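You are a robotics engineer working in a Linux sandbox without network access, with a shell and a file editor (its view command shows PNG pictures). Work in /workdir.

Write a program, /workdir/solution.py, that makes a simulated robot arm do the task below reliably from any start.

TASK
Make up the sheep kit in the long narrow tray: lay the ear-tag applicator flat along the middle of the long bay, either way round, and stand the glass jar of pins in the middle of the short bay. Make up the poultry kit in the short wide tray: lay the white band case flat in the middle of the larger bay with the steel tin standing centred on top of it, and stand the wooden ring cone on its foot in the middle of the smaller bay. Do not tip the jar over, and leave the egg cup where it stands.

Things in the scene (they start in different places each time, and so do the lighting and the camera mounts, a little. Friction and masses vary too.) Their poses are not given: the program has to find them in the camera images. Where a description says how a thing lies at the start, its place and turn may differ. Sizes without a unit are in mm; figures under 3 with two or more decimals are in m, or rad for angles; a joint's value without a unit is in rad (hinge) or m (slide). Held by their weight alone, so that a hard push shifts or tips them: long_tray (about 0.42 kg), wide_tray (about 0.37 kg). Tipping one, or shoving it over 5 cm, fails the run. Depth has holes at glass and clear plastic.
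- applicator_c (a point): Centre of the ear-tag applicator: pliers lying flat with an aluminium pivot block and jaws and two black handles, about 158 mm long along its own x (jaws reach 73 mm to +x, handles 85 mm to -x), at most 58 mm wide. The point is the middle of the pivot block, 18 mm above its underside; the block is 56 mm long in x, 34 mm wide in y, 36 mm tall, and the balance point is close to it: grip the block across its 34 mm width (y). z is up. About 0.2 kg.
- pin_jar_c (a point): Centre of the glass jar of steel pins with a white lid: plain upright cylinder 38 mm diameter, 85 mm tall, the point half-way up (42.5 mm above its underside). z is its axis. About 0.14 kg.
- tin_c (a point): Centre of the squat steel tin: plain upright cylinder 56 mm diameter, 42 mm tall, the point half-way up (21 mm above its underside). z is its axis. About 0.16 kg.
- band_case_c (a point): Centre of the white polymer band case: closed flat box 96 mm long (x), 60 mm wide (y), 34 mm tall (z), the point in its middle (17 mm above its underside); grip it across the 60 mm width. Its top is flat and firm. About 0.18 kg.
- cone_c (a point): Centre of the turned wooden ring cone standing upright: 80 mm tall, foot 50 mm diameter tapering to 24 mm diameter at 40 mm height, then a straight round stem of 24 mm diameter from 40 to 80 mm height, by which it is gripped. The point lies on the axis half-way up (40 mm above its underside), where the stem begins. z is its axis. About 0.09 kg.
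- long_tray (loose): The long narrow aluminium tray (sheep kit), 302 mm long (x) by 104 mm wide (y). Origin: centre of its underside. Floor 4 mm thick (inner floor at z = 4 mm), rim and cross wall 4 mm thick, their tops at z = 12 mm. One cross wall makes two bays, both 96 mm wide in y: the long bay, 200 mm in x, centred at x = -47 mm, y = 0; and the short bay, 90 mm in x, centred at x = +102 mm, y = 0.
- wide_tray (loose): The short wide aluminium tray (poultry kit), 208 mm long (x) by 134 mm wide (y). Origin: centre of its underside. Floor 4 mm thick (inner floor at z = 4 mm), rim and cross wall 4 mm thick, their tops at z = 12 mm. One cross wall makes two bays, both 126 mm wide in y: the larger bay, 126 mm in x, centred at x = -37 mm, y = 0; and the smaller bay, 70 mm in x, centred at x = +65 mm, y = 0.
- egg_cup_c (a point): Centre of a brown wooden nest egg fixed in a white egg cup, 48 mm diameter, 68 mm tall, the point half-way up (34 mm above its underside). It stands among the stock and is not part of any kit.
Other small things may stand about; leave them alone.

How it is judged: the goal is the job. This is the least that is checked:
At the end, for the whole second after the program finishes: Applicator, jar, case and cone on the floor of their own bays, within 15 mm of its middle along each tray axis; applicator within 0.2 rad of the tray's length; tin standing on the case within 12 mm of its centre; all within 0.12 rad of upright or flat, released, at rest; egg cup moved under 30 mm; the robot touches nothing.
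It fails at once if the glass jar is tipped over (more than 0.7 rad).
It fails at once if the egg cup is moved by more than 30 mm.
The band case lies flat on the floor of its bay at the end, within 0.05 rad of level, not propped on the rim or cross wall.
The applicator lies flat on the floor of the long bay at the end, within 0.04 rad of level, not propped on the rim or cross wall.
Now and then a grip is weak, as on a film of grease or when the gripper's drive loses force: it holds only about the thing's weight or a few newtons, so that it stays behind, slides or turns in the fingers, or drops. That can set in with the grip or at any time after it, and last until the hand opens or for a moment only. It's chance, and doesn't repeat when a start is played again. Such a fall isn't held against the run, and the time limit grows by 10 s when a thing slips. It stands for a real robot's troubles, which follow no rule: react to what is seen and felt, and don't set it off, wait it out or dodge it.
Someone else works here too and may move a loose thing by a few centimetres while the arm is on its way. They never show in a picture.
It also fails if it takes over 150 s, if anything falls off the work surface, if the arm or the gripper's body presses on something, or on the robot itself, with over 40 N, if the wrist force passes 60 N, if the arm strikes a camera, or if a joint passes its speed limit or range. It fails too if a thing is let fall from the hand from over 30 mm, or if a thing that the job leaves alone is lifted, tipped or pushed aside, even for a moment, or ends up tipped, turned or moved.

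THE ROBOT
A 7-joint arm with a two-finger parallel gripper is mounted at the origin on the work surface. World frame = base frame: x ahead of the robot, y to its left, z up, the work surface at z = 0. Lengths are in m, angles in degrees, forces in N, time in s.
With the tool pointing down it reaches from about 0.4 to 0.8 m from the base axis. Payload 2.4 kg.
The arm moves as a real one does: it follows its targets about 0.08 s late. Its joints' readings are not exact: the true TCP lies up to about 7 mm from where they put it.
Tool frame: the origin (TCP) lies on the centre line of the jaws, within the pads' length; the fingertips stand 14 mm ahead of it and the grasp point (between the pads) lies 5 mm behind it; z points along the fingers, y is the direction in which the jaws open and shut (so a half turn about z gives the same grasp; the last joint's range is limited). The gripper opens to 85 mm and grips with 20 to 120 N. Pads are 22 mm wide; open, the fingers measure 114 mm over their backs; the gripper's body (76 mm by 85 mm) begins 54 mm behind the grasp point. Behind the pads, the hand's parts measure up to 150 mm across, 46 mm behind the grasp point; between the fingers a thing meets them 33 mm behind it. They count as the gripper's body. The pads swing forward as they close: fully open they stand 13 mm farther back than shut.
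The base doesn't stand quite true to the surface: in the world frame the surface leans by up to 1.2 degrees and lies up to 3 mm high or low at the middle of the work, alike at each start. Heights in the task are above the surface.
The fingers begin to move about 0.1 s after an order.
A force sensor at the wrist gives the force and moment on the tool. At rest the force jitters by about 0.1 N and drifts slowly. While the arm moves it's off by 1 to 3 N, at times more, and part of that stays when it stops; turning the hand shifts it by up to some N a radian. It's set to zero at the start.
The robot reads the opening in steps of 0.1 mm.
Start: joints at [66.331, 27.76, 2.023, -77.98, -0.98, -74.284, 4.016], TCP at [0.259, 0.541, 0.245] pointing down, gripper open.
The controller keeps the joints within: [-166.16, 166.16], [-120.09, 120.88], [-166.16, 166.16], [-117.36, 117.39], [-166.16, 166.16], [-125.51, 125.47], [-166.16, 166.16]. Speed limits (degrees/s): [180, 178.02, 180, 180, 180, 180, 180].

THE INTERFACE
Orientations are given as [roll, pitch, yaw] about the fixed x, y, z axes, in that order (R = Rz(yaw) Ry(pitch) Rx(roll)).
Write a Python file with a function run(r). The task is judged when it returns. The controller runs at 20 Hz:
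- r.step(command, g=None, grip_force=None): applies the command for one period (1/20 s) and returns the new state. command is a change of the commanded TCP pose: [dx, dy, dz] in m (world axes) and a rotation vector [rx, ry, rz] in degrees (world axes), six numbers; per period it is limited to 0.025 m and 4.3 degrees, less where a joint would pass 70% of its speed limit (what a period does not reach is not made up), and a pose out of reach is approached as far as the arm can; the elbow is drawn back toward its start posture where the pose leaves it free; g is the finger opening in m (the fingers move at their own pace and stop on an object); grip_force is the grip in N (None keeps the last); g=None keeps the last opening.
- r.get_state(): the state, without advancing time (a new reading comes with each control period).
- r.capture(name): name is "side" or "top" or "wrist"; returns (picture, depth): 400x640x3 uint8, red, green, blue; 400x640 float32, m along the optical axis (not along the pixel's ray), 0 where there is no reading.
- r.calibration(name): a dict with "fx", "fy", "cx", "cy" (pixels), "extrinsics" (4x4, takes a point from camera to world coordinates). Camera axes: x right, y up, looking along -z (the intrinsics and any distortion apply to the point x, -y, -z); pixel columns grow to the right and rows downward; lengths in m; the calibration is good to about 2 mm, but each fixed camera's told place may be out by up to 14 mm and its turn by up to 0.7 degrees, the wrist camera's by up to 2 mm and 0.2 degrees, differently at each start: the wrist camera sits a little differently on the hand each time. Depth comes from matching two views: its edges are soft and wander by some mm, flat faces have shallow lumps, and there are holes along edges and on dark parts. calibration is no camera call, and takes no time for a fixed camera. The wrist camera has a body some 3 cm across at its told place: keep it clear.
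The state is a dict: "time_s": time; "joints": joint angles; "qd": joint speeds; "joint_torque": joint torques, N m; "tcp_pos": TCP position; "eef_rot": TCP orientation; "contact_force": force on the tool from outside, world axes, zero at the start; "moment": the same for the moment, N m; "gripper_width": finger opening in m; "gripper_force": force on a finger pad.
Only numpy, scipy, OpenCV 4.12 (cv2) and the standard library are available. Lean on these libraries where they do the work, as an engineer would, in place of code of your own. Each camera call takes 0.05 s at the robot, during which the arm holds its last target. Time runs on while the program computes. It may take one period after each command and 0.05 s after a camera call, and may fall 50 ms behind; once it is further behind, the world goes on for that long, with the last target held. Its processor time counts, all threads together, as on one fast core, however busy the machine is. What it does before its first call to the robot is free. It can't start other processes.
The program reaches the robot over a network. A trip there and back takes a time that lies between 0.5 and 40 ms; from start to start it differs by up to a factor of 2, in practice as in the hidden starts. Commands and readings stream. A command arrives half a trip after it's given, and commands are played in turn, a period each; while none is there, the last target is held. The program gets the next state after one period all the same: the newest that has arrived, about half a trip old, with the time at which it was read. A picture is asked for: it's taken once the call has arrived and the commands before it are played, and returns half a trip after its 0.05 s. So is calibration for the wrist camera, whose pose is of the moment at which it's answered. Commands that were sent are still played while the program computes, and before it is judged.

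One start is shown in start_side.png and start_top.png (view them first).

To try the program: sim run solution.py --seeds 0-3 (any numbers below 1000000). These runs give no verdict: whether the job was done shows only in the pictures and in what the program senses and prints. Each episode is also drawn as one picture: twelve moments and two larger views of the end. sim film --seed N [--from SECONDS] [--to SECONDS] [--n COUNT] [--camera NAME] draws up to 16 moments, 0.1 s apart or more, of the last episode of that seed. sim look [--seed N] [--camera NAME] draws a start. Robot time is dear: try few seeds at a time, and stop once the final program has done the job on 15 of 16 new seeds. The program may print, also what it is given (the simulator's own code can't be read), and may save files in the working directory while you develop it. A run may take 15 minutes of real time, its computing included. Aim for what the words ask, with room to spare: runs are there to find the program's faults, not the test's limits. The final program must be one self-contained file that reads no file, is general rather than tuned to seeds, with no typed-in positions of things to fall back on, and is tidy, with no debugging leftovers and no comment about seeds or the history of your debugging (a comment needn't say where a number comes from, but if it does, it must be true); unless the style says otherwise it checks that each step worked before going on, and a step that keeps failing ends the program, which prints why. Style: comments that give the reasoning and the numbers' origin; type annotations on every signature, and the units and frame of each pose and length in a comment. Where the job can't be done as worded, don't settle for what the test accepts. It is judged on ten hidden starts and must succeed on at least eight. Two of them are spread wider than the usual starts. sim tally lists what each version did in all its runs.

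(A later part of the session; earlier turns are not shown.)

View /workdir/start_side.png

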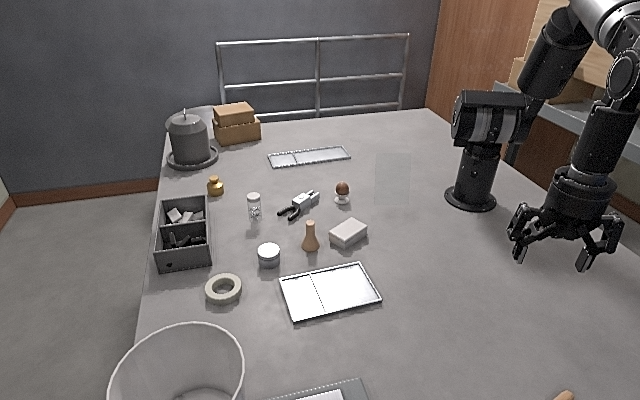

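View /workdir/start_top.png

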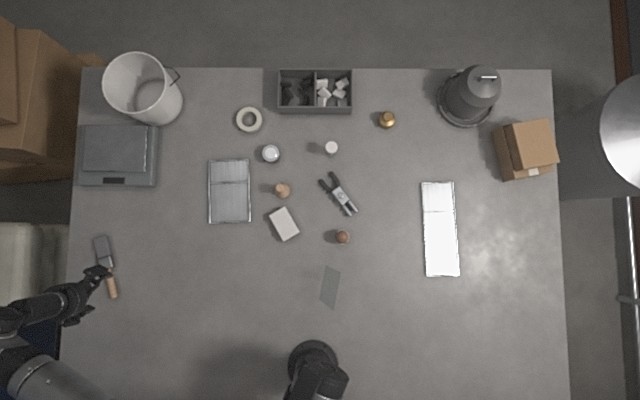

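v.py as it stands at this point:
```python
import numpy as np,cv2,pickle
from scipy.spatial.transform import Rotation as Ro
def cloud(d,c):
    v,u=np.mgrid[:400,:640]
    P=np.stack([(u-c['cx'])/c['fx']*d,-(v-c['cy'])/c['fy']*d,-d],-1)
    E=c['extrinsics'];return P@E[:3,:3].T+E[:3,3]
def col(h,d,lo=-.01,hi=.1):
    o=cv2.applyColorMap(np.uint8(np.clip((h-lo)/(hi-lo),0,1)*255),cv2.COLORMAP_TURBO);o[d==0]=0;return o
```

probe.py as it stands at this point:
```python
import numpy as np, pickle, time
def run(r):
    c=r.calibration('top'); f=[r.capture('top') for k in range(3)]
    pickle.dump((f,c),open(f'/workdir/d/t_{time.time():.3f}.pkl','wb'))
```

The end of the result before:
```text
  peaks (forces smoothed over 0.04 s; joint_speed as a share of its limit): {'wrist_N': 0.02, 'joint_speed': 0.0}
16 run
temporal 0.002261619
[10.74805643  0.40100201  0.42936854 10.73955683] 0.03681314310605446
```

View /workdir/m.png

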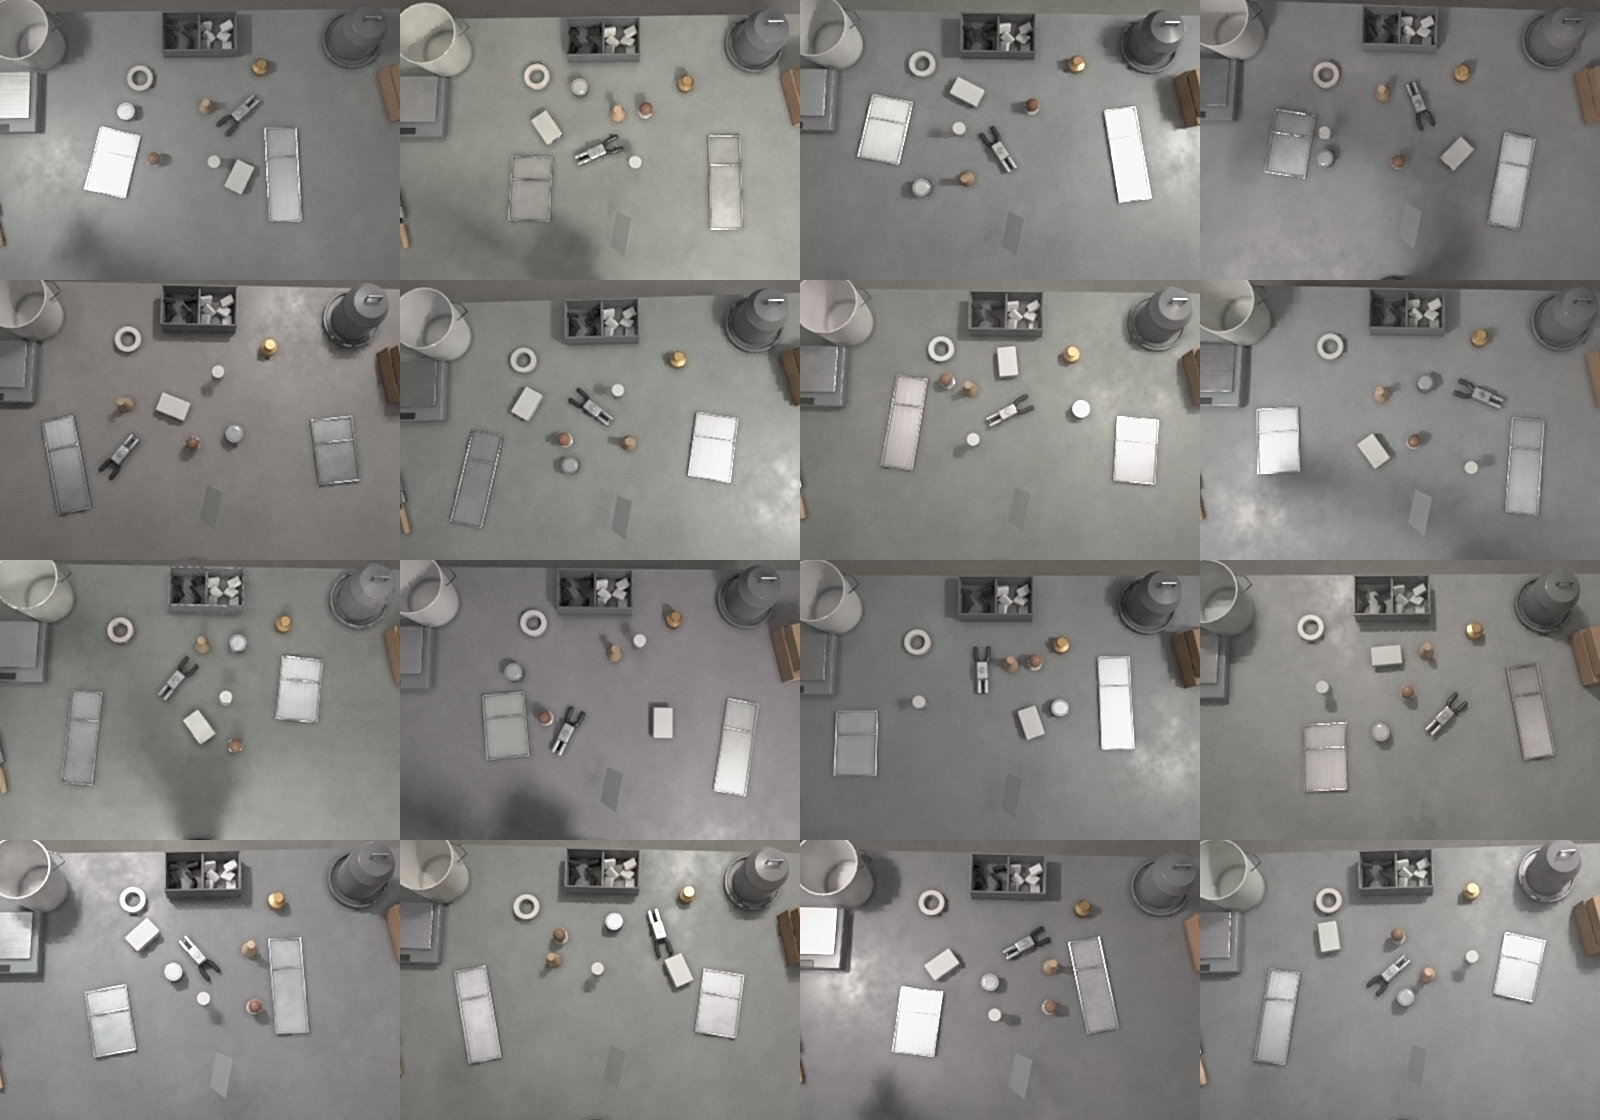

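```bash
cd /workdir; cat > p1.py <<'E'
"""Make up the sheep kit and the poultry kit.

The top camera says roughly where everything is. Whatever the hand acts on is then measured again
with the wrist camera from close by, which shares the arm's joint errors and so cancels them.

Units are m, rad, N and s, except where a name or comment says degrees. Frames:
  world   the robot's base frame.
  table   x, y of the spot on the work surface in world coordinates, and the height above the
          surface along its normal. A yaw is a turn about that normal, 0 along world x.
  tool    origin at the TCP, z along the fingers, y along the jaws' travel. The wrist camera is on
          the +x side, and the hand's yaw is that of tool x.
"""
from __future__ import annotations

from dataclasses import dataclass, replace
from typing import Any, Callable

import cv2
import numpy as np
from scipy import ndimage
from scipy.spatial.transform import Rotation

Array = np.ndarray


# ---------------------------------------------------------------------------------- the job

@dataclass(frozen=True)
class Tray:
    """Sizes from the task, in m, in the tray's own frame."""
    name: str
    length: float
    width: float
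    wall_x: float       # middle of the cross wall: the first bay's +x end plus half a wall


@dataclass(frozen=True)
class Item:
    """Sizes from the task, in m. The item's frame has its origin in the middle of its underside."""
    name: str
    height: float
    face: tuple[float, float]   # length and width of the flat top, by which it is recognised
    width: float                # across the jaws where it is gripped
    half: tuple[float, float]   # half length and half width of its whole outline
    is_round: bool
    grip_height: float          # of the TCP above its underside
    tray: Tray
    bay_x: float                # middle of its bay along the tray's x


FLOOR, RIM, WALL = 0.004, 0.012, 0.004      # m: tray floor top, rim top, wall thickness
LONG_TRAY = Tray("long tray", 0.302, 0.104, 0.055)
WIDE_TRAY = Tray("wide tray", 0.208, 0.134, 0.028)

# Low things are gripped with the fingertips (14 mm ahead of the TCP) 7 to 10 mm above their
# underside. Tall things are gripped above their balance point, so that they hang upright, with
# their top well short of the palm (38 mm behind the TCP).
APPLICATOR = Item("applicator", 0.036, (0.056, 0.034), 0.034, (0.085, 0.029), False, 0.021, LONG_TRAY, -0.047)
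JAR = Item("jar", 0.085, (0.038, 0.038), 0.038, (0.019, 0.019), True, 0.063, LONG_TRAY, 0.102)
CASE = Item("band case", 0.034, (0.096, 0.060), 0.060, (0.048, 0.030), False, 0.021, WIDE_TRAY, -0.037)
TIN = Item("tin", 0.042, (0.056, 0.056), 0.056, (0.028, 0.028), True, 0.024, WIDE_TRAY, -0.037)
CONE = Item("cone", 0.080, (0.024, 0.024), 0.024, (0.025, 0.025), True, 0.060, WIDE_TRAY, 0.065)
ITEMS = (JAR, CONE, CASE, TIN, APPLICATOR)


class Failure(Exception):
    """A step did not work; the message says why."""


# ---------------------------------------------------------------------------------- geometry

def wrap(angle: Any, period: float = 2 * np.pi) -> Any:
    """The angle (rad) brought within half a period of zero."""
    return (angle + period / 2) % period - period / 2


def heading(yaw: float) -> Array:
    """Unit x, y vector at this yaw (rad)."""
    return np.array([np.cos(yaw), np.sin(yaw)])


def to_local(xy: Array, origin: Array, yaw: float) -> Array:
    """Table x, y (m) in the frame at origin (table, m) that is turned by yaw (rad)."""
    c, s = heading(yaw)
    return (xy - origin) @ np.array([[c, -s], [s, c]])


@dataclass(frozen=True)
class Spot:
    """Where a thing lies in the table frame: x, y in m and yaw in rad."""
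    xy: Array
    yaw: float


@dataclass(frozen=True)
class Surface:
    """The work surface in the world frame: z = a x + b y + c, in m."""
    abc: Array

    @property
    def normal(self) -> Array:
        n = np.array([-self.abc[0], -self.abc[1], 1.0])
        return n / np.linalg.norm(n)

    @property
    def lean(self) -> Rotation:
        """Takes table directions to world directions."""
        return Rotation.from_rotvec(np.cross([0.0, 0.0, 1.0], self.normal))

    def to_table(self, points: Array) -> Array:
        """World points (m) in the table frame (m)."""
        n = self.normal.astype(points.dtype)
        out = points.copy()
        out[..., 2] = points @ n - self.abc[2] * n[2]
        out[..., :2] -= out[..., 2:] * n[:2]
        return out

    def to_world(self, point: Array) -> Array:
        """A table point (m) in the world frame (m)."""
        return np.array([point[0], point[1], self.abc @ [point[0], point[1], 1.0]]) + point[2] * self.normal


def fit_plane(points: Array, start: Array, bands: tuple[float, ...]) -> Array:
    """a, b, c of z = a x + b y + c through the points (m) that lie within each band (m) in turn."""
    design = np.column_stack([points[:, :2], np.ones(len(points))]).astype(float)
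    abc = start
    for band in bands:
        near = np.abs(points[:, 2] - design @ abc) < band
        if near.sum() < 6:
            break
        abc = np.linalg.lstsq(design[near], points[near, 2], rcond=None)[0]
    return abc


# ---------------------------------------------------------------------------------- seeing

CELL = 0.003                            # m: height map cell, about one top-camera pixel
MAP_ORIGIN = np.array([0.10, -0.70])    # table, m: the map takes in all that the arm can reach
MAP_SHAPE = (300, 467)
MAP_XY = MAP_ORIGIN + CELL * np.stack(np.indices(MAP_SHAPE), axis=-1)


def to_cell(xy: Array) -> Array:
    """Map indices of table x, y (m); places off the map go to its border."""
    return np.clip(np.rint((xy - MAP_ORIGIN) / CELL).astype(int), 0, np.array(MAP_SHAPE) - 1)


def masked_blur(image: Array, known: Array, sigma: float) -> Array:
    """Gaussian blur (sigma in pixels) over the known pixels alone."""
    weight = cv2.GaussianBlur(known.astype(np.float32), (0, 0), sigma)
    total = cv2.GaussianBlur(np.where(known, image, 0).astype(np.float32), (0, 0), sigma)
    return total / np.maximum(weight, 1e-3)


def unproject(depth: Array, calibration: dict[str, Any]) -> Array:
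    """The world point (m) of each pixel of a depth picture."""
    rows, cols = np.indices(depth.shape, dtype=np.float32)
    rays = np.stack([(cols - calibration["cx"]) / calibration["fx"],
                     (calibration["cy"] - rows) / calibration["fy"], -np.ones_like(depth)], axis=-1)
    pose = np.asarray(calibration["extrinsics"], np.float32)
    return ((rays * depth[..., None]) @ pose[:3, :3].T + pose[:3, 3]).astype(np.float32)


def clean_depth(frames: list[Array]) -> Array:
    """Mean of the depth frames (m), smoothed, with pinholes filled; 0 in the real holes."""
    stack = np.array(frames)
    count = (stack > 0).sum(axis=0)
    known = count > 0
    depth = masked_blur(stack.sum(axis=0) / np.maximum(count, 1), known, 0.8)
    return np.where(cv2.medianBlur(known.astype(np.uint8), 3) > 0, depth, 0).astype(np.float32)


def steepness(image: Array, pixel: Array) -> Array:
    """Slope of a depth or height image (m), given the size of each pixel (m)."""
    return np.hypot(*np.gradient(image)) / np.maximum(pixel, 1e-5)


@dataclass(frozen=True)
class Face:
    """A flat, roughly level patch, in the table frame."""
    centre: Array                   # m
    size: tuple[float, float]       # m: long and short side of the enclosing rectangle
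    yaw: float                      # rad: of the long side
    normal: Array
    fill: float                     # share of the rectangle that it covers

    @property
    def tilt(self) -> float:
        """From level, in rad."""
        return float(np.arccos(self.normal[2]))

    def misfit(self, item: Item) -> float:
        """How unlike the item's top this is; about 1 at the limit of measuring error."""
        lift = self.centre[2] - item.height
        # It may stand on the surface, on a tray's floor or rim, and the tin also on the case.
        bases = [0.0] + [CASE.height] * (item is TIN)
        height = min(max(base - lift, (lift - base - FLOOR) / 2, 0.0) for base in bases)
        fill = self.fill - (np.pi / 4 if item.is_round else 0.95)
        return float(np.linalg.norm([height / 0.005, *np.subtract(self.size, item.face) / 0.010, fill / 0.25]))


@dataclass
class View:
    """One depth picture in the table frame."""
    points: Array       # m, for each pixel
    known: Array        # the pixels that show the scene: no holes, hand or smeared edges
    pixel: Array        # m: size of each pixel at its depth

    def height_map(self) -> Array:
        """Greatest height (m) in each map cell, NaN where nothing was seen."""
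        points = self.points[self.known]
        heights = np.full(MAP_SHAPE, -np.inf, np.float32)
        np.maximum.at(heights, tuple(to_cell(points[:, :2]).T), points[:, 2])
        return np.where(np.isfinite(heights), heights, np.nan)

    def faces(self) -> list[Face]:
        """The flat tops at the heights of the stock, which start at 34 mm and end at 85 mm."""
        height = self.points[..., 2]
        scale = float(np.median(self.pixel[self.known]))
        smooth = masked_blur(height, self.known, max(0.0015 / scale, 0.5))
        # A slope of 0.55 lets in a thing that is propped on a rim, and keeps out the cone's flank.
        flat = self.known & (steepness(smooth, self.pixel) < 0.55) & (height > 0.029) & (height < 0.105)
        labels, _ = ndimage.label(flat)
        grow = int(np.ceil(0.007 / scale))      # pixels: the rounded-off band along an edge
        found = []
        for index, box in enumerate(ndimage.find_objects(labels), start=1):
            box = tuple(slice(max(s.start - grow, 0), s.stop + grow) for s in box)
            core, points = labels[box] == index, self.points[box]
            area = float((self.pixel[box][core] ** 2).sum())
            if not 0.005 ** 2 < area < 0.11 ** 2:
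                continue
            abc = np.array([0.0, 0.0, np.median(points[core, 2])])
            if core.sum() > 60:
                abc = fit_plane(points[core], abc, (0.02, 0.003, 0.002))
            on_plane = np.abs(points[..., 2] - points[..., :2] @ abc[:2] - abc[2]) < 0.005
            top = on_plane & self.known[box] & (ndimage.distance_transform_edt(~core) <= grow)
            top = ndimage.binary_opening(top, np.ones((3, 3)))
            if top.sum() < 9:
                continue
            outline = cv2.convexHull(np.ascontiguousarray(points[top, :2]) * 1000)      # mm
            centre, sides, degrees = cv2.minAreaRect(outline)
            xy = np.array(centre) / 1000
            pixel = float(np.median(self.pixel[box][core]))
            found.append(Face(np.append(xy, abc @ [*xy, 1.0]),
                              (max(sides) / 1000 + pixel, min(sides) / 1000 + pixel),
                              np.radians(degrees + 90 * (sides[1] > sides[0])), Surface(abc).normal,
                              cv2.contourArea(outline) / max(sides[0] * sides[1], 1.0)))
        return found


def tray_shape(tray: Tray) -> Callable[[Array, Array], Array]:
    """Height (m) of the tray over its own x, y (m)."""
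    def shape(x: Array, y: Array) -> Array:
        inset = np.minimum(tray.length / 2 - np.abs(x), tray.width / 2 - np.abs(y))
        wall = (inset < WALL) | (np.abs(x - tray.wall_x) < WALL / 2)
        return np.where(inset > 0, np.where(wall, RIM, FLOOR), 0.0)
    return shape


def case_shape(x: Array, y: Array) -> Array:
    """Height (m) of the band case over its own x, y (m)."""
    return CASE.height * ((np.abs(x) < CASE.half[0]) & (np.abs(y) < CASE.half[1]))


def match_shape(heights: Array, shape: Callable[[Array, Array], Array], radius: float,
                yaws: Array, near: Array | None = None) -> tuple[Spot, float]:
    """Where the shape (within radius, m, of its origin) best explains the seen part of a height map.

    Tries the yaws (rad), within 60 mm of near (table, m) if that is given. Only relief is compared,
    so that an error in the surface's height does not count. Also returns the correlation there.
    """
    relief_sigma = 0.009 / CELL
    half = int((radius + 0.015) / CELL)
    fine = np.arange(-3 * half - 1, 3 * half + 2) * CELL / 3
    model = cv2.GaussianBlur(shape(*np.meshgrid(fine, fine, indexing="ij")).astype(np.float32), (0, 0), 2.5)
    model = model[1::3, 1::3]
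    model = model - cv2.GaussianBlur(model, (0, 0), relief_sigma)

    low, high = np.zeros(2, int), np.array(MAP_SHAPE)
    if near is not None:
        low, high = to_cell(near - 0.06), to_cell(near + 0.06) + 1
    crop = np.pad(heights, half, constant_values=np.nan)[low[0]:high[0] + 2 * half, low[1]:high[1] + 2 * half]
    known = np.isfinite(crop)
    relief = np.where(known, crop - masked_blur(crop, known, relief_sigma), 0).astype(np.float32)
    known = known.astype(np.float32)
    # Of places that fit alike, as along a wall whose end is out of sight, the nearest wins.
    favour = 1.0 if near is None else 1 - np.linalg.norm(MAP_XY[low[0]:high[0], low[1]:high[1]] - near, axis=-1)

    best = None
    for yaw in yaws:
        turned = cv2.warpAffine(model, cv2.getRotationMatrix2D((half, half), np.degrees(yaw), 1), model.shape)
        cross = cv2.matchTemplate(relief, turned, cv2.TM_CCORR)
        energy = cv2.matchTemplate(known, turned ** 2, cv2.TM_CCORR)
        score = favour * cross / np.sqrt(np.maximum(energy, 0.05 * (turned ** 2).sum()))
        if best is None or score.max() > best[0].max():
            best = score, yaw, turned
    score, yaw, turned = best
    i, j = np.unravel_index(score.argmax(), score.shape)
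    window = np.s_[i:i + 2 * half + 1, j:j + 2 * half + 1]
    support = np.abs(turned) > 0.05 * turned.max()
    correlation = score[i, j] / max(float(np.linalg.norm(relief[window][support])), 1e-6)
    peak = np.pad(score, 1, mode="edge")[i:i + 3, j:j + 3]
    within_cell = np.array(ndimage.center_of_mass(peak - peak.min() + 1e-12)) - 1
    return Spot(MAP_ORIGIN + CELL * (low + [i, j] + within_cell), float(yaw)), float(correlation)


def find_tray(heights: Array, tray: Tray, yaws: Array, near: Array | None = None) -> tuple[Spot, float]:
    """match_shape for a tray, blind to whatever stands higher than its rim."""
    tall = ndimage.binary_dilation(heights > RIM + 0.004, iterations=2)
    return match_shape(np.where(tall, np.nan, heights), tray_shape(tray),
                       np.hypot(tray.length, tray.width) / 2, yaws, near)
E
cat > t1.py <<'E'
from p1 import *
import glob,pickle,time
from v import col
def mk(frames,c,top):
    d=clean_depth(frames);P=unproject(d,c);px=d/c['fx']
    known=(d>0)&(steepness(d,px)<4)
    q=P[::4,::4][known[::4,::4]];q=q[(q[:,0]>.25)&(q[:,0]<.8)&(abs(q[:,1])<.55)]
    S=Surface(fit_plane(q,np.zeros(3),(.04,.015,.006,.003,.002)))
    if not top: known&=P[...,2]<.13
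    return View(S.to_table(P),known,px),S
ims=[]
for f in sorted(glob.glob('d/t_*')):
    fr,c=pickle.load(open(f,'rb'));t=time.process_time()
    v,S=mk([x[1] for x in fr],c,1);F=v.faces();H=v.height_map()
    print(f,len(F),np.round(S.abc,4))
    o=cv2.resize(col(np.nan_to_num(H),np.isfinite(H)),None,fx=1,fy=1)
    for it in ITEMS:
        G=sorted(F,key=lambda f:f.misfit(it))
        g=G[0];print('  ',it.name,round(g.misfit(it),2),round(G[1].misfit(it),2),np.round(g.centre*1e3),np.round(np.array(g.size)*1e3),round(g.fill,2),'r',round(np.hypot(*g.centre[:2]),3))
        cv2.putText(o,it.name[0:2],tuple(int(a) for a in to_cell(g.centre[:2])[::-1]),0,.5,(255,255,255))
    for tr in (LONG_TRAY,WIDE_TRAY):
        s,q=find_tray(H,tr,np.radians(np.arange(0,360,4)));print('  ',tr.name,np.round(s.xy,3),round(np.degrees(s.yaw)),round(q,2))
        cv2.line(o,tuple(int(a) for a in to_cell(s.xy)[::-1]),tuple(int(a) for a in to_cell(s.xy+heading(s.yaw)*tr.length/2)[::-1]),(255,255,255))
    print('  t',time.process_time()-t);ims.append(o)
cv2.imwrite('m.png',np.vstack([np.hstack(ims[i:i+4]) for i in range(0,16,4)]))
for f in sorted(glob.glob('d/s_*')):
  for im,d,c,s in pickle.load(open(f,'rb'))['views']:
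    t=time.process_time();v,S=mk([d],c,0);F=v.faces();H=v.height_map();print(np.round(S.abc,4),time.process_time()-t)
    for g in F:
        it=min(ITEMS,key=g.misfit);print('  ',it.name,round(g.misfit(it),2),np.round(g.centre*1e3,1),np.round(np.array(g.size)*1e3),round(g.fill,2),round(g.tilt,3),round(np.degrees(g.yaw)))
E
OMP_NUM_THREADS=1 python3 t1.py
```

View /workdir/m.png

```text
d/t_1799222303.940.pkl 18 [ 0.0173  0.0065 -0.0027]
   jar 1.77 2.22 [467. -35.  85.] [27. 24.] 0.87 r 0.469
   cone 0.48 0.88 [467. -35.  85.] [27. 24.] 0.87 r 0.469
   band case 0.54 5.16 [ 423. -115.   35.] [92. 56.] 0.91 r 0.438
   tin 1.4 2.95 [635. 239.  42.] [47. 45.] 0.81 r 0.678
   applicator 0.63 1.55 [ 629. -120.   36.] [53. 29.] 0.87 r 0.641
   long tray [0.847 0.699] 20 0.35
   wide tray [0.922 0.699] 64 0.35
  t 1.0819250009999999
d/t_1799222304.188.pkl 18 [ 0.0005  0.0023 -0.0002]
   jar 1.75 3.49 [447. -96.  84.] [28. 24.] 0.87 r 0.457
   cone 0.5 1.32 [447. -96.  84.] [28. 24.] 0.87 r 0.457
   band case 0.36 5.11 [568. 183.  34.] [93. 59.] 0.93 r 0.597
   tin 1.39 3.13 [696.  77.  42.] [47. 46.] 0.85 r 0.7
   applicator 0.97 1.51 [489.  24.  36.] [51. 27.] 0.84 r 0.489
   long tray [0.847 0.699] 200 0.36
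   wide tray [0.922 0.689] 72 0.39
  t 1.081338535
d/t_1799222304.259.pkl 21 [ 0.014   0.0111 -0.0079]
   jar 1.28 3.89 [563. 120.  83.] [31. 28.] 0.84 r 0.575
   cone 0.84 1.83 [563. 120.  83.] [31. 28.] 0.84 r 0.575
   band case 0.47 4.97 [690. 103.  33.] [95. 56.] 0.95 r 0.698
   tin 1.25 3.21 [389. 235.  42.] [49. 46.] 0.82 r 0.454
   applicator 0.96 1.5 [501.  -4.  36.] [50. 27.] 0.89 r 0.501
   long tray [0.847 0.699] 20 0.35
   wide tray [0.921 0.698] 64 0.38
  t 1.031395297
d/t_1799222304.299.pkl 17 [ 0.0051  0.013  -0.0098]
   jar 1.29 2.99 [524. 216.  84.] [31. 28.] 0.85 r 0.567
   cone 0.84 1.35 [524. 216.  84.] [31. 28.] 0.85 r 0.567
   band case 0.44 4.86 [ 473. -195.   34.] [92. 58.] 0.96 r 0.512
   tin 1.26 2.99 [448. 225.  43.] [51. 45.] 0.8 r 0.501
   applicator 0.5 1.37 [634. -70.  35.] [56. 30.] 0.9 r 0.638
   long tray [0.847 0.699] 20 0.35
   wide tray [0.921 0.698] 64 0.38
  t 1.0359541589999997
d/t_1799222309.123.pkl 19 [ 0.0066  0.002  -0.0049]
   jar 1.26 3.66 [655. -51.  85.] [31. 28.] 0.84 r 0.657
   cone 0.83 1.54 [655. -51.  85.] [31. 28.] 0.84 r 0.657
   band case 0.49 5.11 [554.  87.  34.] [92. 58.] 0.91 r 0.561
   tin 1.4 3.07 [ 472. -108.   41.] [47. 45.] 0.82 r 0.484
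   applicator 0.88 1.51 [398. 246.  36.] [50. 29.] 0.86 r 0.468
   long tray [0.847 0.699] 200 0.35
   wide tray [0.922 0.699] 64 0.39
  t 0.9940685519999999
d/t_1799222309.551.pkl 18 [ 0.0077 -0.004  -0.0062]
   jar 1.42 3.69 [623. -56.  85.] [29. 28.] 0.88 r 0.625
   cone 0.72 1.57 [623. -56.  85.] [29. 28.] 0.88 r 0.625
   band case 0.29 5.24 [601. 236.  33.] [95. 60.] 0.91 r 0.645
   tin 1.74 2.81 [397.  97.  42.] [48. 41.] 0.81 r 0.409
   applicator 0.79 1.21 [580.  22.  37.] [50. 31.] 0.86 r 0.581
   long tray [0.847 0.699] 20 0.36
   wide tray [0.922 0.689] 72 0.39
  t 0.9495188160000003
d/t_1799222309.567.pkl 20 [ 0.0016  0.0086 -0.0034]
   jar 1.28 2.36 [455.  96.  85.] [31. 27.] 0.82 r 0.465
   cone 0.78 1.22 [455.  96.  85.] [31. 27.] 0.82 r 0.465
   band case 0.33 4.44 [717.  -2.  34.] [94. 57.] 0.94 r 0.717
   tin 0.83 3.22 [ 562. -238.   42.] [54. 48.] 0.81 r 0.61
   applicator 0.79 1.55 [551.  -6.  36.] [56. 26.] 0.89 r 0.551
   long tray [0.847 0.699] 200 0.36
   wide tray [0.921 0.698] 64 0.39
  t 1.0404284769999999
d/t_1799222309.581.pkl 17 [ 0.0017  0.0078 -0.0056]
   jar 1.45 4.24 [ 371. -189.   85.] [30. 27.] 0.9 r 0.416
   cone 0.8 2.78 [ 371. -189.   85.] [30. 27.] 0.9 r 0.416
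   band case 0.53 5.34 [413. 105.  34.] [91. 58.] 0.93 r 0.426
   tin 1.63 2.98 [632. -53.  44.] [45. 44.] 0.83 r 0.634
   applicator 0.68 1.6 [ 597. -231.   36.] [53. 29.] 0.87 r 0.64
   long tray [0.847 0.699] 200 0.36
   wide tray [0.921 0.698] 64 0.39
  t 1.0151501509999994
d/t_1799222313.928.pkl 23 [ 0.0079  0.0107 -0.0164]
   jar 1.59 3.91 [523. -64.  85.] [28. 27.] 0.93 r 0.527
   cone 0.78 1.84 [523. -64.  85.] [28. 27.] 0.93 r 0.527
   band case 0.51 4.7 [432.  16.  34.] [94. 56.] 0.93 r 0.432
   tin 1.2 2.74 [ 702. -102.   42.] [52. 45.] 0.83 r 0.709
   applicator 0.9 1.27 [581.  97.  38.] [49. 31.] 0.84 r 0.589
   long tray [0.847 0.699] 20 0.35
   wide tray [0.921 0.698] 64 0.39
  t 1.000089076
d/t_1799222314.762.pkl 23 [ 0.0029 -0.0067  0.0043]
   jar 1.37 2.72 [ 699. -148.   85.] [29. 28.] 0.85 r 0.715
   cone 0.7 1.1 [ 699. -148.   85.] [29. 28.] 0.85 r 0.715
   band case 0.68 4.96 [ 452. -228.   33.] [92. 55.] 0.97 r 0.506
   tin 1.12 3.06 [608. 243.  42.] [48. 48.] 0.81 r 0.655
   applicator 0.94 1.68 [414.  81.  36.] [48. 29.] 0.88 r 0.422
   long tray [0.847 0.699] 20 0.35
   wide tray [0.921 0.698] 64 0.39
  t 1.0217484829999997
d/t_1799222314.791.pkl 18 [ 0.0094  0.0077 -0.016 ]
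   jar 1.29 2.72 [539. 243.  85.] [31. 27.] 0.83 r 0.592
   cone 0.8 1.06 [539. 243.  85.] [31. 27.] 0.83 r 0.592
   band case 0.66 5.38 [485. -99.  35.] [91. 56.] 0.95 r 0.495
   tin 1.88 3.05 [ 529. -189.   43.] [45. 41.] 0.88 r 0.562
   applicator 0.64 1.41 [648.  58.  36.] [52. 29.] 0.93 r 0.651
   long tray [0.847 0.699] 20 0.35
   wide tray [ 0.921 -0.604] 92 0.28
  t 0.991210950000001
d/t_1799222315.332.pkl 19 [0.0159 0.012  0.0014]
   jar 1.01 2.08 [593. 219.  85.] [35. 28.] 0.79 r 0.632
   cone 1.2 1.72 [593. 219.  85.] [35. 28.] 0.79 r 0.632
   band case 0.74 4.97 [700.  29.  34.] [89. 59.] 0.93 r 0.7
   tin 1.19 2.95 [455.  50.  42.] [49. 47.] 0.8 r 0.458
   applicator 0.5 1.6 [ 503. -149.   36.] [54. 30.] 0.91 r 0.524
   long tray [0.938 0.359] 272 0.27
   wide tray [0.924 0.413] 88 0.26
  t 0.9510613469999996
d/t_1799222319.105.pkl 20 [ 0.0111  0.0059 -0.0037]
   jar 1.63 3.52 [465.  -8.  84.] [27. 27.] 0.86 r 0.465
   cone 0.51 1.46 [465.  -8.  84.] [27. 27.] 0.86 r 0.465
   band case 0.23 5.26 [676. 186.  34.] [95. 58.] 0.93 r 0.701
   tin 1.78 3.04 [555.  85.  42.] [47. 41.] 0.85 r 0.561
   applicator 0.82 1.18 [606.  13.  37.] [52. 28.] 0.86 r 0.606
   long tray [0.847 0.699] 20 0.35
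   wide tray [0.921 0.698] 64 0.38
  t 0.9320381999999992
d/t_1799222319.752.pkl 18 [ 0.0082  0.0038 -0.0083]
   jar 1.74 3.77 [547.  -3.  84.] [28. 25.] 0.91 r 0.547
   cone 0.64 1.69 [547.  -3.  84.] [28. 25.] 0.91 r 0.547
   band case 0.39 4.94 [ 555. -263.   34.] [93. 58.] 0.92 r 0.614
   tin 1.16 2.99 [708. -53.  42.] [49. 47.] 0.84 r 0.71
   applicator 0.56 1.6 [ 682. -199.   37.] [56. 29.] 0.91 r 0.71
   long tray [0.847 0.699] 20 0.35
   wide tray [0.921 0.698] 64 0.38
  t 0.9669372999999997
d/t_1799222319.818.pkl 20 [ 0.0037  0.0084 -0.0088]
   jar 1.84 3.77 [415.  42.  84.] [27. 24.] 0.87 r 0.417
   cone 0.45 1.69 [415.  42.  84.] [27. 24.] 0.87 r 0.417
   band case 0.5 5.16 [571. 218.  33.] [93. 57.] 0.93 r 0.612
   tin 1.52 3.14 [516.  62.  42.] [47. 44.] 0.85 r 0.52
   applicator 0.74 1.38 [645. -41.  35.] [52. 28.] 0.89 r 0.646
   long tray [0.847 0.699] 20 0.36
   wide tray [0.922 0.699] 64 0.39
  t 0.9736116739999989
d/t_1799222320.383.pkl 24 [ 0.0017 -0.0005 -0.0169]
   jar 1.37 2.55 [ 568. -232.   85.] [28. 28.] 0.83 r 0.614
   cone 0.67 1.64 [ 568. -232.   85.] [28. 28.] 0.83 r 0.614
   band case 0.33 5.04 [654. 222.  34.] [93. 59.] 0.93 r 0.691
   tin 1.18 3.1 [452. -26.  43.] [48. 48.] 0.8 r 0.453
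   applicator 1.12 1.73 [531.  23.  37.] [46. 28.] 0.91 r 0.531
   long tray [0.847 0.699] 200 0.36
   wide tray [0.922 0.689] 72 0.39
  t 0.9849480859999993
[-0.001   0.006  -0.0029] 0.042429276000000016
   cone 0.4 [562.3 166.7  80. ] [22. 21.] 0.83 0.009 123
   tin 2.3 [526.3  56.   34. ] [71. 60.] 0.68 0.002 46
[ 0.0014  0.0107 -0.0027] 0.046666808000001225
   applicator 1.8 [ 741.8 -206.4   35.9] [47. 22.] 0.7 0.146 65
   applicator 4.09 [ 747.4 -211.    58.1] [28. 11.] 0.77 0.013 89
   cone 2.84 [701.1 141.7  66.2] [29. 28.] 0.79 0.051 134
   jar 0.54 [673.4  74.9  84.9] [35. 34.] 0.82 0.007 90
   tin 0.4 [ 627.8 -188.    42.3] [54. 53.] 0.8 0.005 8
   band case 0.07 [520.2  46.6  33.9] [96. 60.] 0.96 0.001 46
   cone 0.34 [562.9 165.   80. ] [22. 21.] 0.79 0.007 172
   applicator 0.17 [ 444.3 -111.    36.2] [56. 35.] 0.91 0.004 132
[ 0.0064  0.0133 -0.0028] 0.0435577070000015
   applicator 3.42 [ 754.9 -211.5   57.9] [29. 23.] 0.83 0.011 56
   applicator 1.1 [ 746.9 -215.6   35.9] [49. 29.] 0.78 0.076 104
   tin 0.38 [ 627.9 -190.6   42.4] [54. 53.] 0.81 0.004 72
   applicator 1.79 [524.9  24.3  34. ] [72. 26.] 0.93 0.041 48
[ 0.0019  0.0102 -0.0031] 0.0507386299999979
   applicator 1.0 [ 625.6 -176.1   42.2] [53. 27.] 0.8 0.028 11
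   band case 0.11 [521.9  46.5  33.9] [96. 59.] 0.97 0.001 46
   cone 0.31 [564.3 164.6  80. ] [22. 21.] 0.8 0.009 121
   applicator 2.18 [ 440.1 -103.8   35.9] [36. 33.] 0.71 0.019 130
[ 0.002   0.0083 -0.0034] 0.04390853700000008
   band case 1.82 [515.1  41.4  33.8] [82. 59.] 0.65 0.003 46
   applicator 0.11 [ 444.9 -110.6   36. ] [57. 33.] 0.94 0.005 130
   applicator 2.77 [ 443.7 -112.1   38.9] [29. 29.] 0.8 0.018 46
[ 0.0006  0.0055 -0.0065] 0.04159575600000309
   band case 1.24 [660.  112.8  33.8] [96. 63.] 0.65 0.003 18
   cone 2.83 [614.3 192.8  66.3] [29. 29.] 0.79 0.062 157
   tin 0.45 [491.4 196.3  42.5] [54. 52.] 0.8 0.01 78
[ 0.0021  0.0097 -0.0061] 0.048251959000001676
   band case 0.09 [661.8 112.9  33.9] [96. 60.] 0.97 0.002 16
   jar 0.69 [684.7 -83.8  85.1] [35. 32.] 0.84 0.002 90
   cone 2.91 [615.6 190.8  65.9] [31. 27.] 0.79 0.06 11
   cone 0.25 [ 555.3 -194.7   79.9] [24. 22.] 0.78 0.003 49
   applicator 1.05 [496.1 199.3  42.3] [55. 43.] 0.84 0.017 134
   applicator 0.15 [468.6 -46.9  36.3] [56. 33.] 0.96 0.011 74
[ 0.0064  0.0116 -0.0063] 0.03971592499999943
   cone 0.5 [ 557.5 -197.1   80. ] [21. 20.] 0.81 0.019 81
[ 0.003   0.0089 -0.0065] 0.05245453999999938
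   tin 1.7 [644.8 107.   33.9] [59. 59.] 0.85 0.001 15
   cone 2.92 [616.  186.8  65.7] [29. 23.] 0.85 0.203 169
   tin 0.38 [493.9 195.2  42.4] [54. 53.] 0.8 0.01 131
   applicator 0.15 [469.5 -46.6  36. ] [55. 33.] 0.96 0.006 73
   applicator 2.63 [467.4 -48.3  39. ] [31. 30.] 0.79 0.021 77
[ 0.0031  0.0069 -0.0067] 0.04759023799999795
   tin 0.24 [493.5 194.5  42.4] [55. 54.] 0.8 0.007 74
   applicator 0.15 [467.8 -47.7  36. ] [56. 33.] 0.95 0.004 74
   applicator 3.03 [467.5 -48.1  39. ] [27. 27.] 0.79 0.009 1
```

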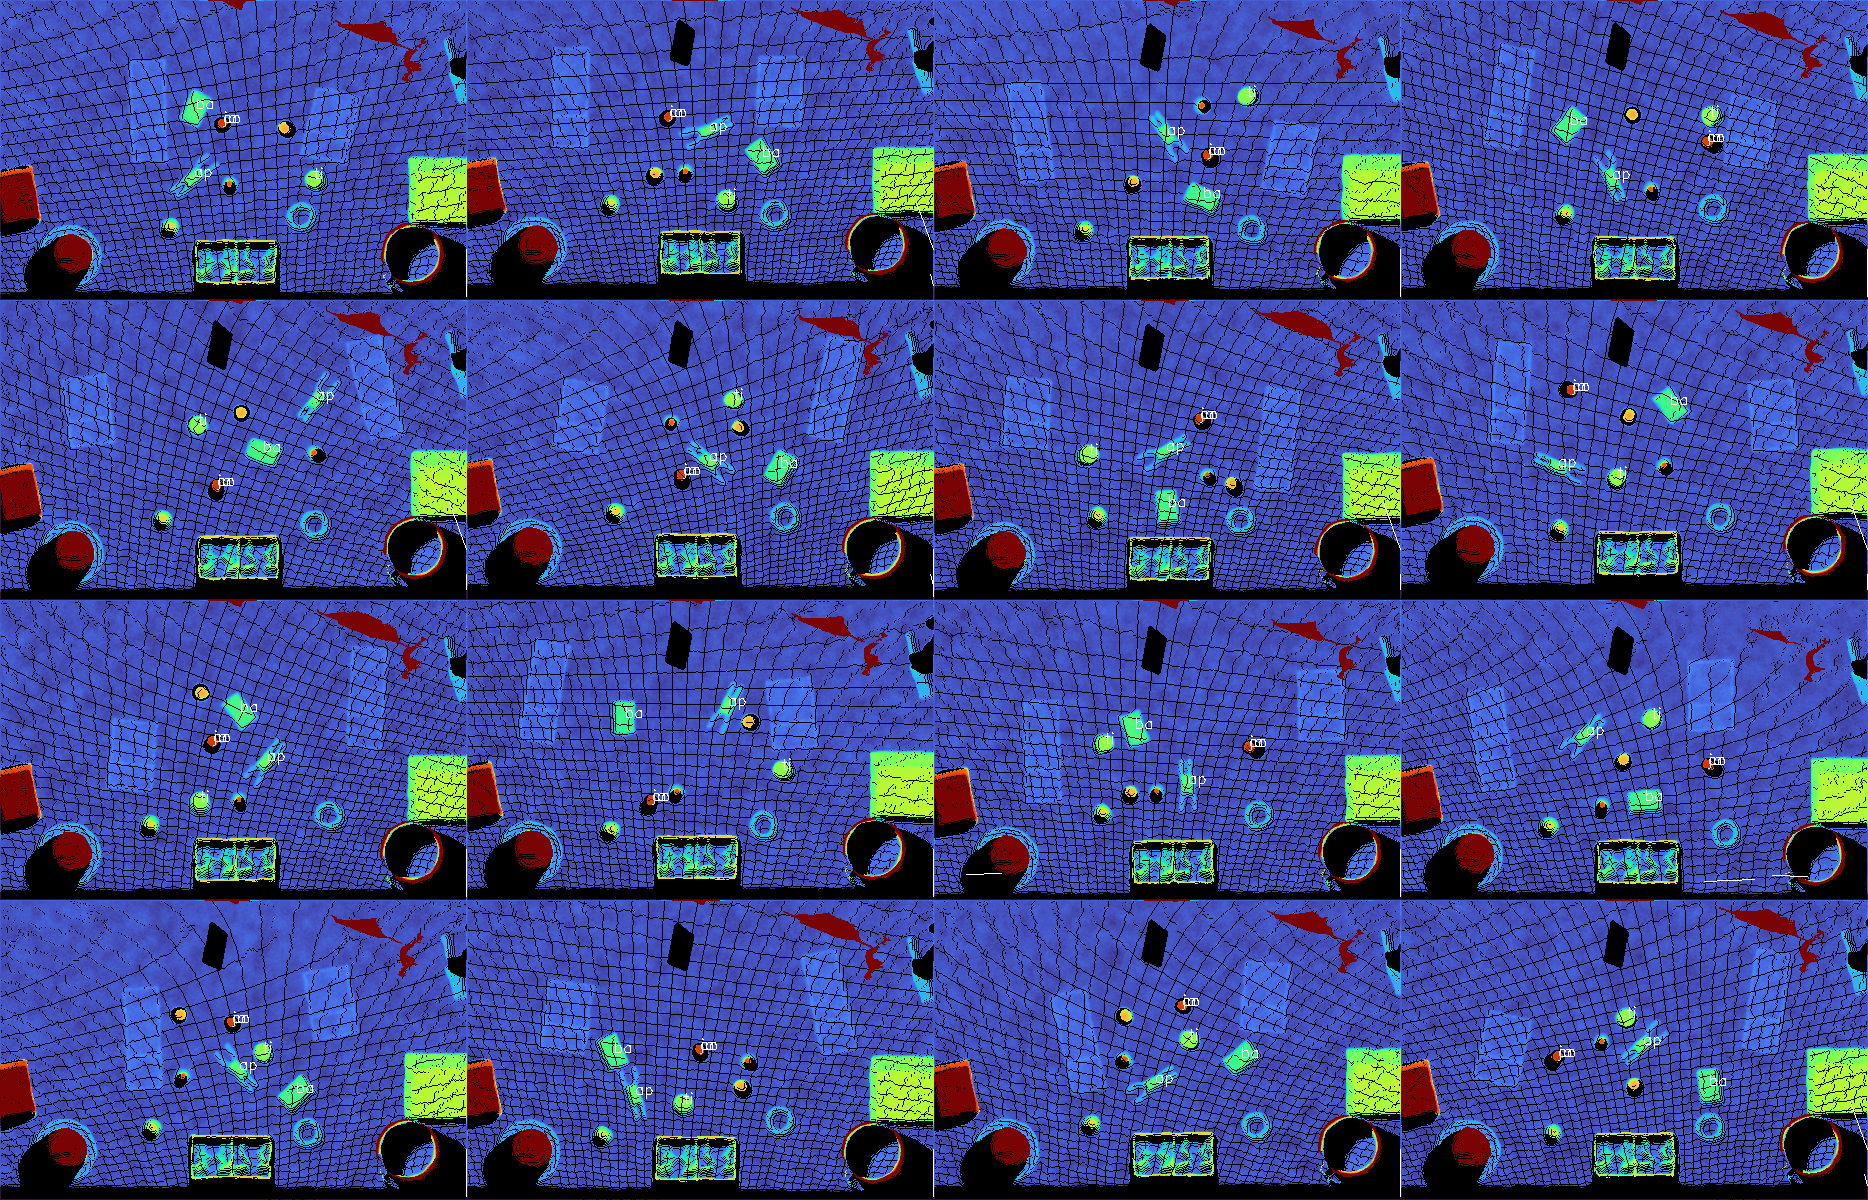

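```bash
cd /workdir; cat > probe.py <<'E'
import numpy as np, pickle, time, os
from scipy.spatial.transform import Rotation as Ro
def run(r):
    out=[]
    for g in (.085,.06,.038,.024,0.0):
        L=[]
        for k in range(14): s=r.step(np.zeros(6),g,40); L.append((round(s['gripper_width']*1e3,1),round(s['gripper_force'])))
        print(L)
        im,d=r.capture('wrist');c=r.calibration('wrist');out.append((im,d,c,r.get_state()))
    pickle.dump(out,open('/workdir/d/hand.pkl','wb'))
    for k in range(20): r.step([.1/20,0,-.2/20,0,0,0])
    for k in range(10): s=r.step(np.zeros(6))
    im,d=r.capture('wrist');c=r.calibration('wrist')
    v,u=np.mgrid[:400,:640]
    P=np.stack([(u-c['cx'])/c['fx']*d,-(v-c['cy'])/c['fy']*d,-d],-1);E=c['extrinsics'];P=P@E[:3,:3].T+E[:3,3]
    z=np.median(P[100:200,250:400,2]);print('table',z,s['tcp_pos'])
    cz=s['tcp_pos'][2]
    for k in range(8): r.step([0,0,(z+.02-cz)/8,0,0,0])
    for k in range(6): s=r.step(np.zeros(6))
    f0=s['contact_force'][2]
    for k in range(40):
        s=r.step([0,0,-.0005,0,0,0]);print(round((s['tcp_pos'][2]-z)*1e3,1),np.round(s['contact_force'],1))
        if s['contact_force'][2]-f0>4:break
    for k in range(8): s=r.step(np.zeros(6));print(round((s['tcp_pos'][2]-z)*1e3,1),np.round(s['contact_force'],1))
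E
sim run probe.py --seeds 11
python3 -c "
from v import *
o=pickle.load(open('d/hand.pkl','rb'));ims=[]
for im,d,c,s in o:
  P=cloud(d,c);R=Ro.from_euler('xyz',s['eef_rot'],degrees=True).as_matrix();Q=(P-s['tcp_pos'])@R*1e3
  ok=cv2.erode(((d>0)&(d<.2)).astype(np.uint8),np.ones((5,5)))>0
  Q=Q[ok];print('w',s['gripper_width'],'tip',np.percentile(Q[:,2],99.9))
  for z in range(12,-70,-8):
    q=Q[(Q[:,2]<z)&(Q[:,2]>z-8)]
    if len(q)>20: print('  z',z,'xmax %.0f ymin %.0f ymax %.0f'%(np.percentile(q[:,0],99),np.percentile(q[:,1],.5),np.percentile(q[:,1],99.5)))
  ims.append(np.uint8((im[...,::-1]/255)**.6*255))
cv2.imwrite('m.png',np.vstack([np.hstack(ims[:2]),np.hstack(ims[2:4])]))
"
```

View /workdir/m.png

```text
seed 11: ran (8.65 s)
  peaks (forces smoothed over 0.04 s; joint_speed as a share of its limit): {'wrist_N': 15.13, 'joint_speed': 0.12}
  printed:
    [(85.4, 0), (85.4, 0), (85.1, 0), (85.0, 0), (85.0, 0), (85.0, 0), (85.0, 0), (85.0, 0), (85.0, 0), (85.0, 0), (85.0, 0), (85.0, 0), (85.0, 0), (85.0, 0)]
    [(85.0, 0), (85.0, 0), (82.6, 0), (76.1, 0), (69.4, 0), (62.2, 0), (60.1, 0), (60.0, 0), (60.0, 0), (60.0, 0), (60.0, 0), (60.0, 0), (60.0, 0), (60.0, 0)]
    [(60.0, 0), (60.0, 0), (57.6, 0), (50.5, 0), (43.1, 0), (38.3, 0), (38.0, 0), (38.0, 0), (38.0, 0), (38.0, 0), (38.0, 0), (38.0, 0), (38.0, 0), (38.0, 0)]
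    [(38.0, 0), (38.0, 0), (35.6, 0), (28.4, 0), (24.2, 0), (24.0, 0), (24.0, 0), (24.0, 0), (24.0, 0), (24.0, 0), (24.0, 0), (24.0, 0), (24.0, 0), (24.0, 0)]
    [(24.0, 0), (24.0, 0), (21.5, 0), (14.5, 0), (7.0, 0), (0.6, 0), (0.0, 0), (0.0, 0), (0.0, 0), (0.0, 0), (0.0, 0), (0.0, 0), (0.0, 0), (0.0, 0)]
    table -0.003701738864867396 [0.35933701 0.54111695 0.04595199]
    18.3 [-0.3 -0.2  0.1]
    18.4 [-0.  -0.   0.1]
    18.4 [-0.3 -0.  -0. ]
    18.4 [-0.3  0.   0. ]
    18.4 [-0.1 -0.1  0.1]
    18.3 [-0.2  0.2  0.3]
    18.0 [-0.1  0.   0.1]
    17.4 [0.1 0.1 0. ]
    16.7 [0.  0.1 0. ]
    16.0 [0.1 0.2 0. ]
    15.3 [-0.   0.2  0.1]
    15.1 [-2.8 -1.9 14.8]
    15.1 [-3.  -1.7 14.2]
    15.1 [-3.  -1.7 13.6]
    15.1 [-3.  -1.7 13.7]
    15.1 [-3.1 -1.7 13.8]
    15.1 [-3.1 -1.9 13.8]
    15.1 [-3.2 -2.6 14.2]
    15.1 [-3.2 -2.9 14.4]
    15.1 [-3.3 -3.  14.3]
seed 11 drawn, picture: /workdir/pics/film_20_11.png
1 run
w 0.08496799999999999 tip -0.17647553038044478
  z 4 xmax 10 ymin -47 ymax 43
  z -4 xmax 11 ymin -54 ymax 54
  z -12 xmax 11 ymin -54 ymax 54
  z -20 xmax 11 ymin -55 ymax 53
  z -28 xmax 11 ymin -49 ymax 51
  z -36 xmax 13 ymin -64 ymax 61
  z -44 xmax 13 ymin -73 ymax 58
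  z -52 xmax 17 ymin -71 ymax 49
  z -60 xmax 17 ymin -64 ymax 42
w 0.060008 tip 6.432371647742024
  z 12 xmax 10 ymin -34 ymax 32
  z 4 xmax 11 ymin -42 ymax 40
  z -4 xmax 11 ymin -42 ymax 42
  z -12 xmax 11 ymin -42 ymax 42
  z -20 xmax 11 ymin -40 ymax 39
  z -28 xmax 13 ymin -54 ymax 51
  z -36 xmax 13 ymin -60 ymax 60
  z -44 xmax 15 ymin -61 ymax 58
  z -52 xmax 17 ymin -63 ymax 52
  z -60 xmax 17 ymin -59 ymax 31
w 0.03796 tip 7.368087440188597
  z 12 xmax 11 ymin -25 ymax 30
  z 4 xmax 11 ymin -31 ymax 31
  z -4 xmax 11 ymin -31 ymax 31
  z -12 xmax 11 ymin -31 ymax 28
  z -20 xmax 12 ymin -29 ymax 27
  z -28 xmax 13 ymin -49 ymax 44
  z -36 xmax 13 ymin -51 ymax 51
  z -44 xmax 17 ymin -54 ymax 55
  z -52 xmax 17 ymin -57 ymax 53
  z -60 xmax 17 ymin -53 ymax 25
w 0.024024 tip 8.339063959504484
  z 12 xmax 11 ymin -21 ymax 23
  z 4 xmax 11 ymin -22 ymax 24
  z -4 xmax 11 ymin -25 ymax 24
  z -12 xmax 11 ymin -24 ymax 19
  z -20 xmax 12 ymin -28 ymax 24
  z -28 xmax 13 ymin -41 ymax 42
  z -36 xmax 13 ymin -45 ymax 45
  z -44 xmax 17 ymin -51 ymax 51
  z -52 xmax 17 ymin -54 ymax 51
  z -60 xmax 17 ymin -50 ymax 45
w 0.0 tip 7.97027067909528
  z 12 xmax 11 ymin -10 ymax 11
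  z 4 xmax 11 ymin -12 ymax 12
  z -4 xmax 11 ymin -13 ymax 12
  z -12 xmax 11 ymin -12 ymax 10
  z -20 xmax 13 ymin -16 ymax 12
  z -28 xmax 13 ymin -32 ymax 31
  z -36 xmax 13 ymin -37 ymax 34
  z -44 xmax 17 ymin -42 ymax 44
  z -52 xmax 17 ymin -50 ymax 48
  z -60 xmax 17 ymin -50 ymax 45
```

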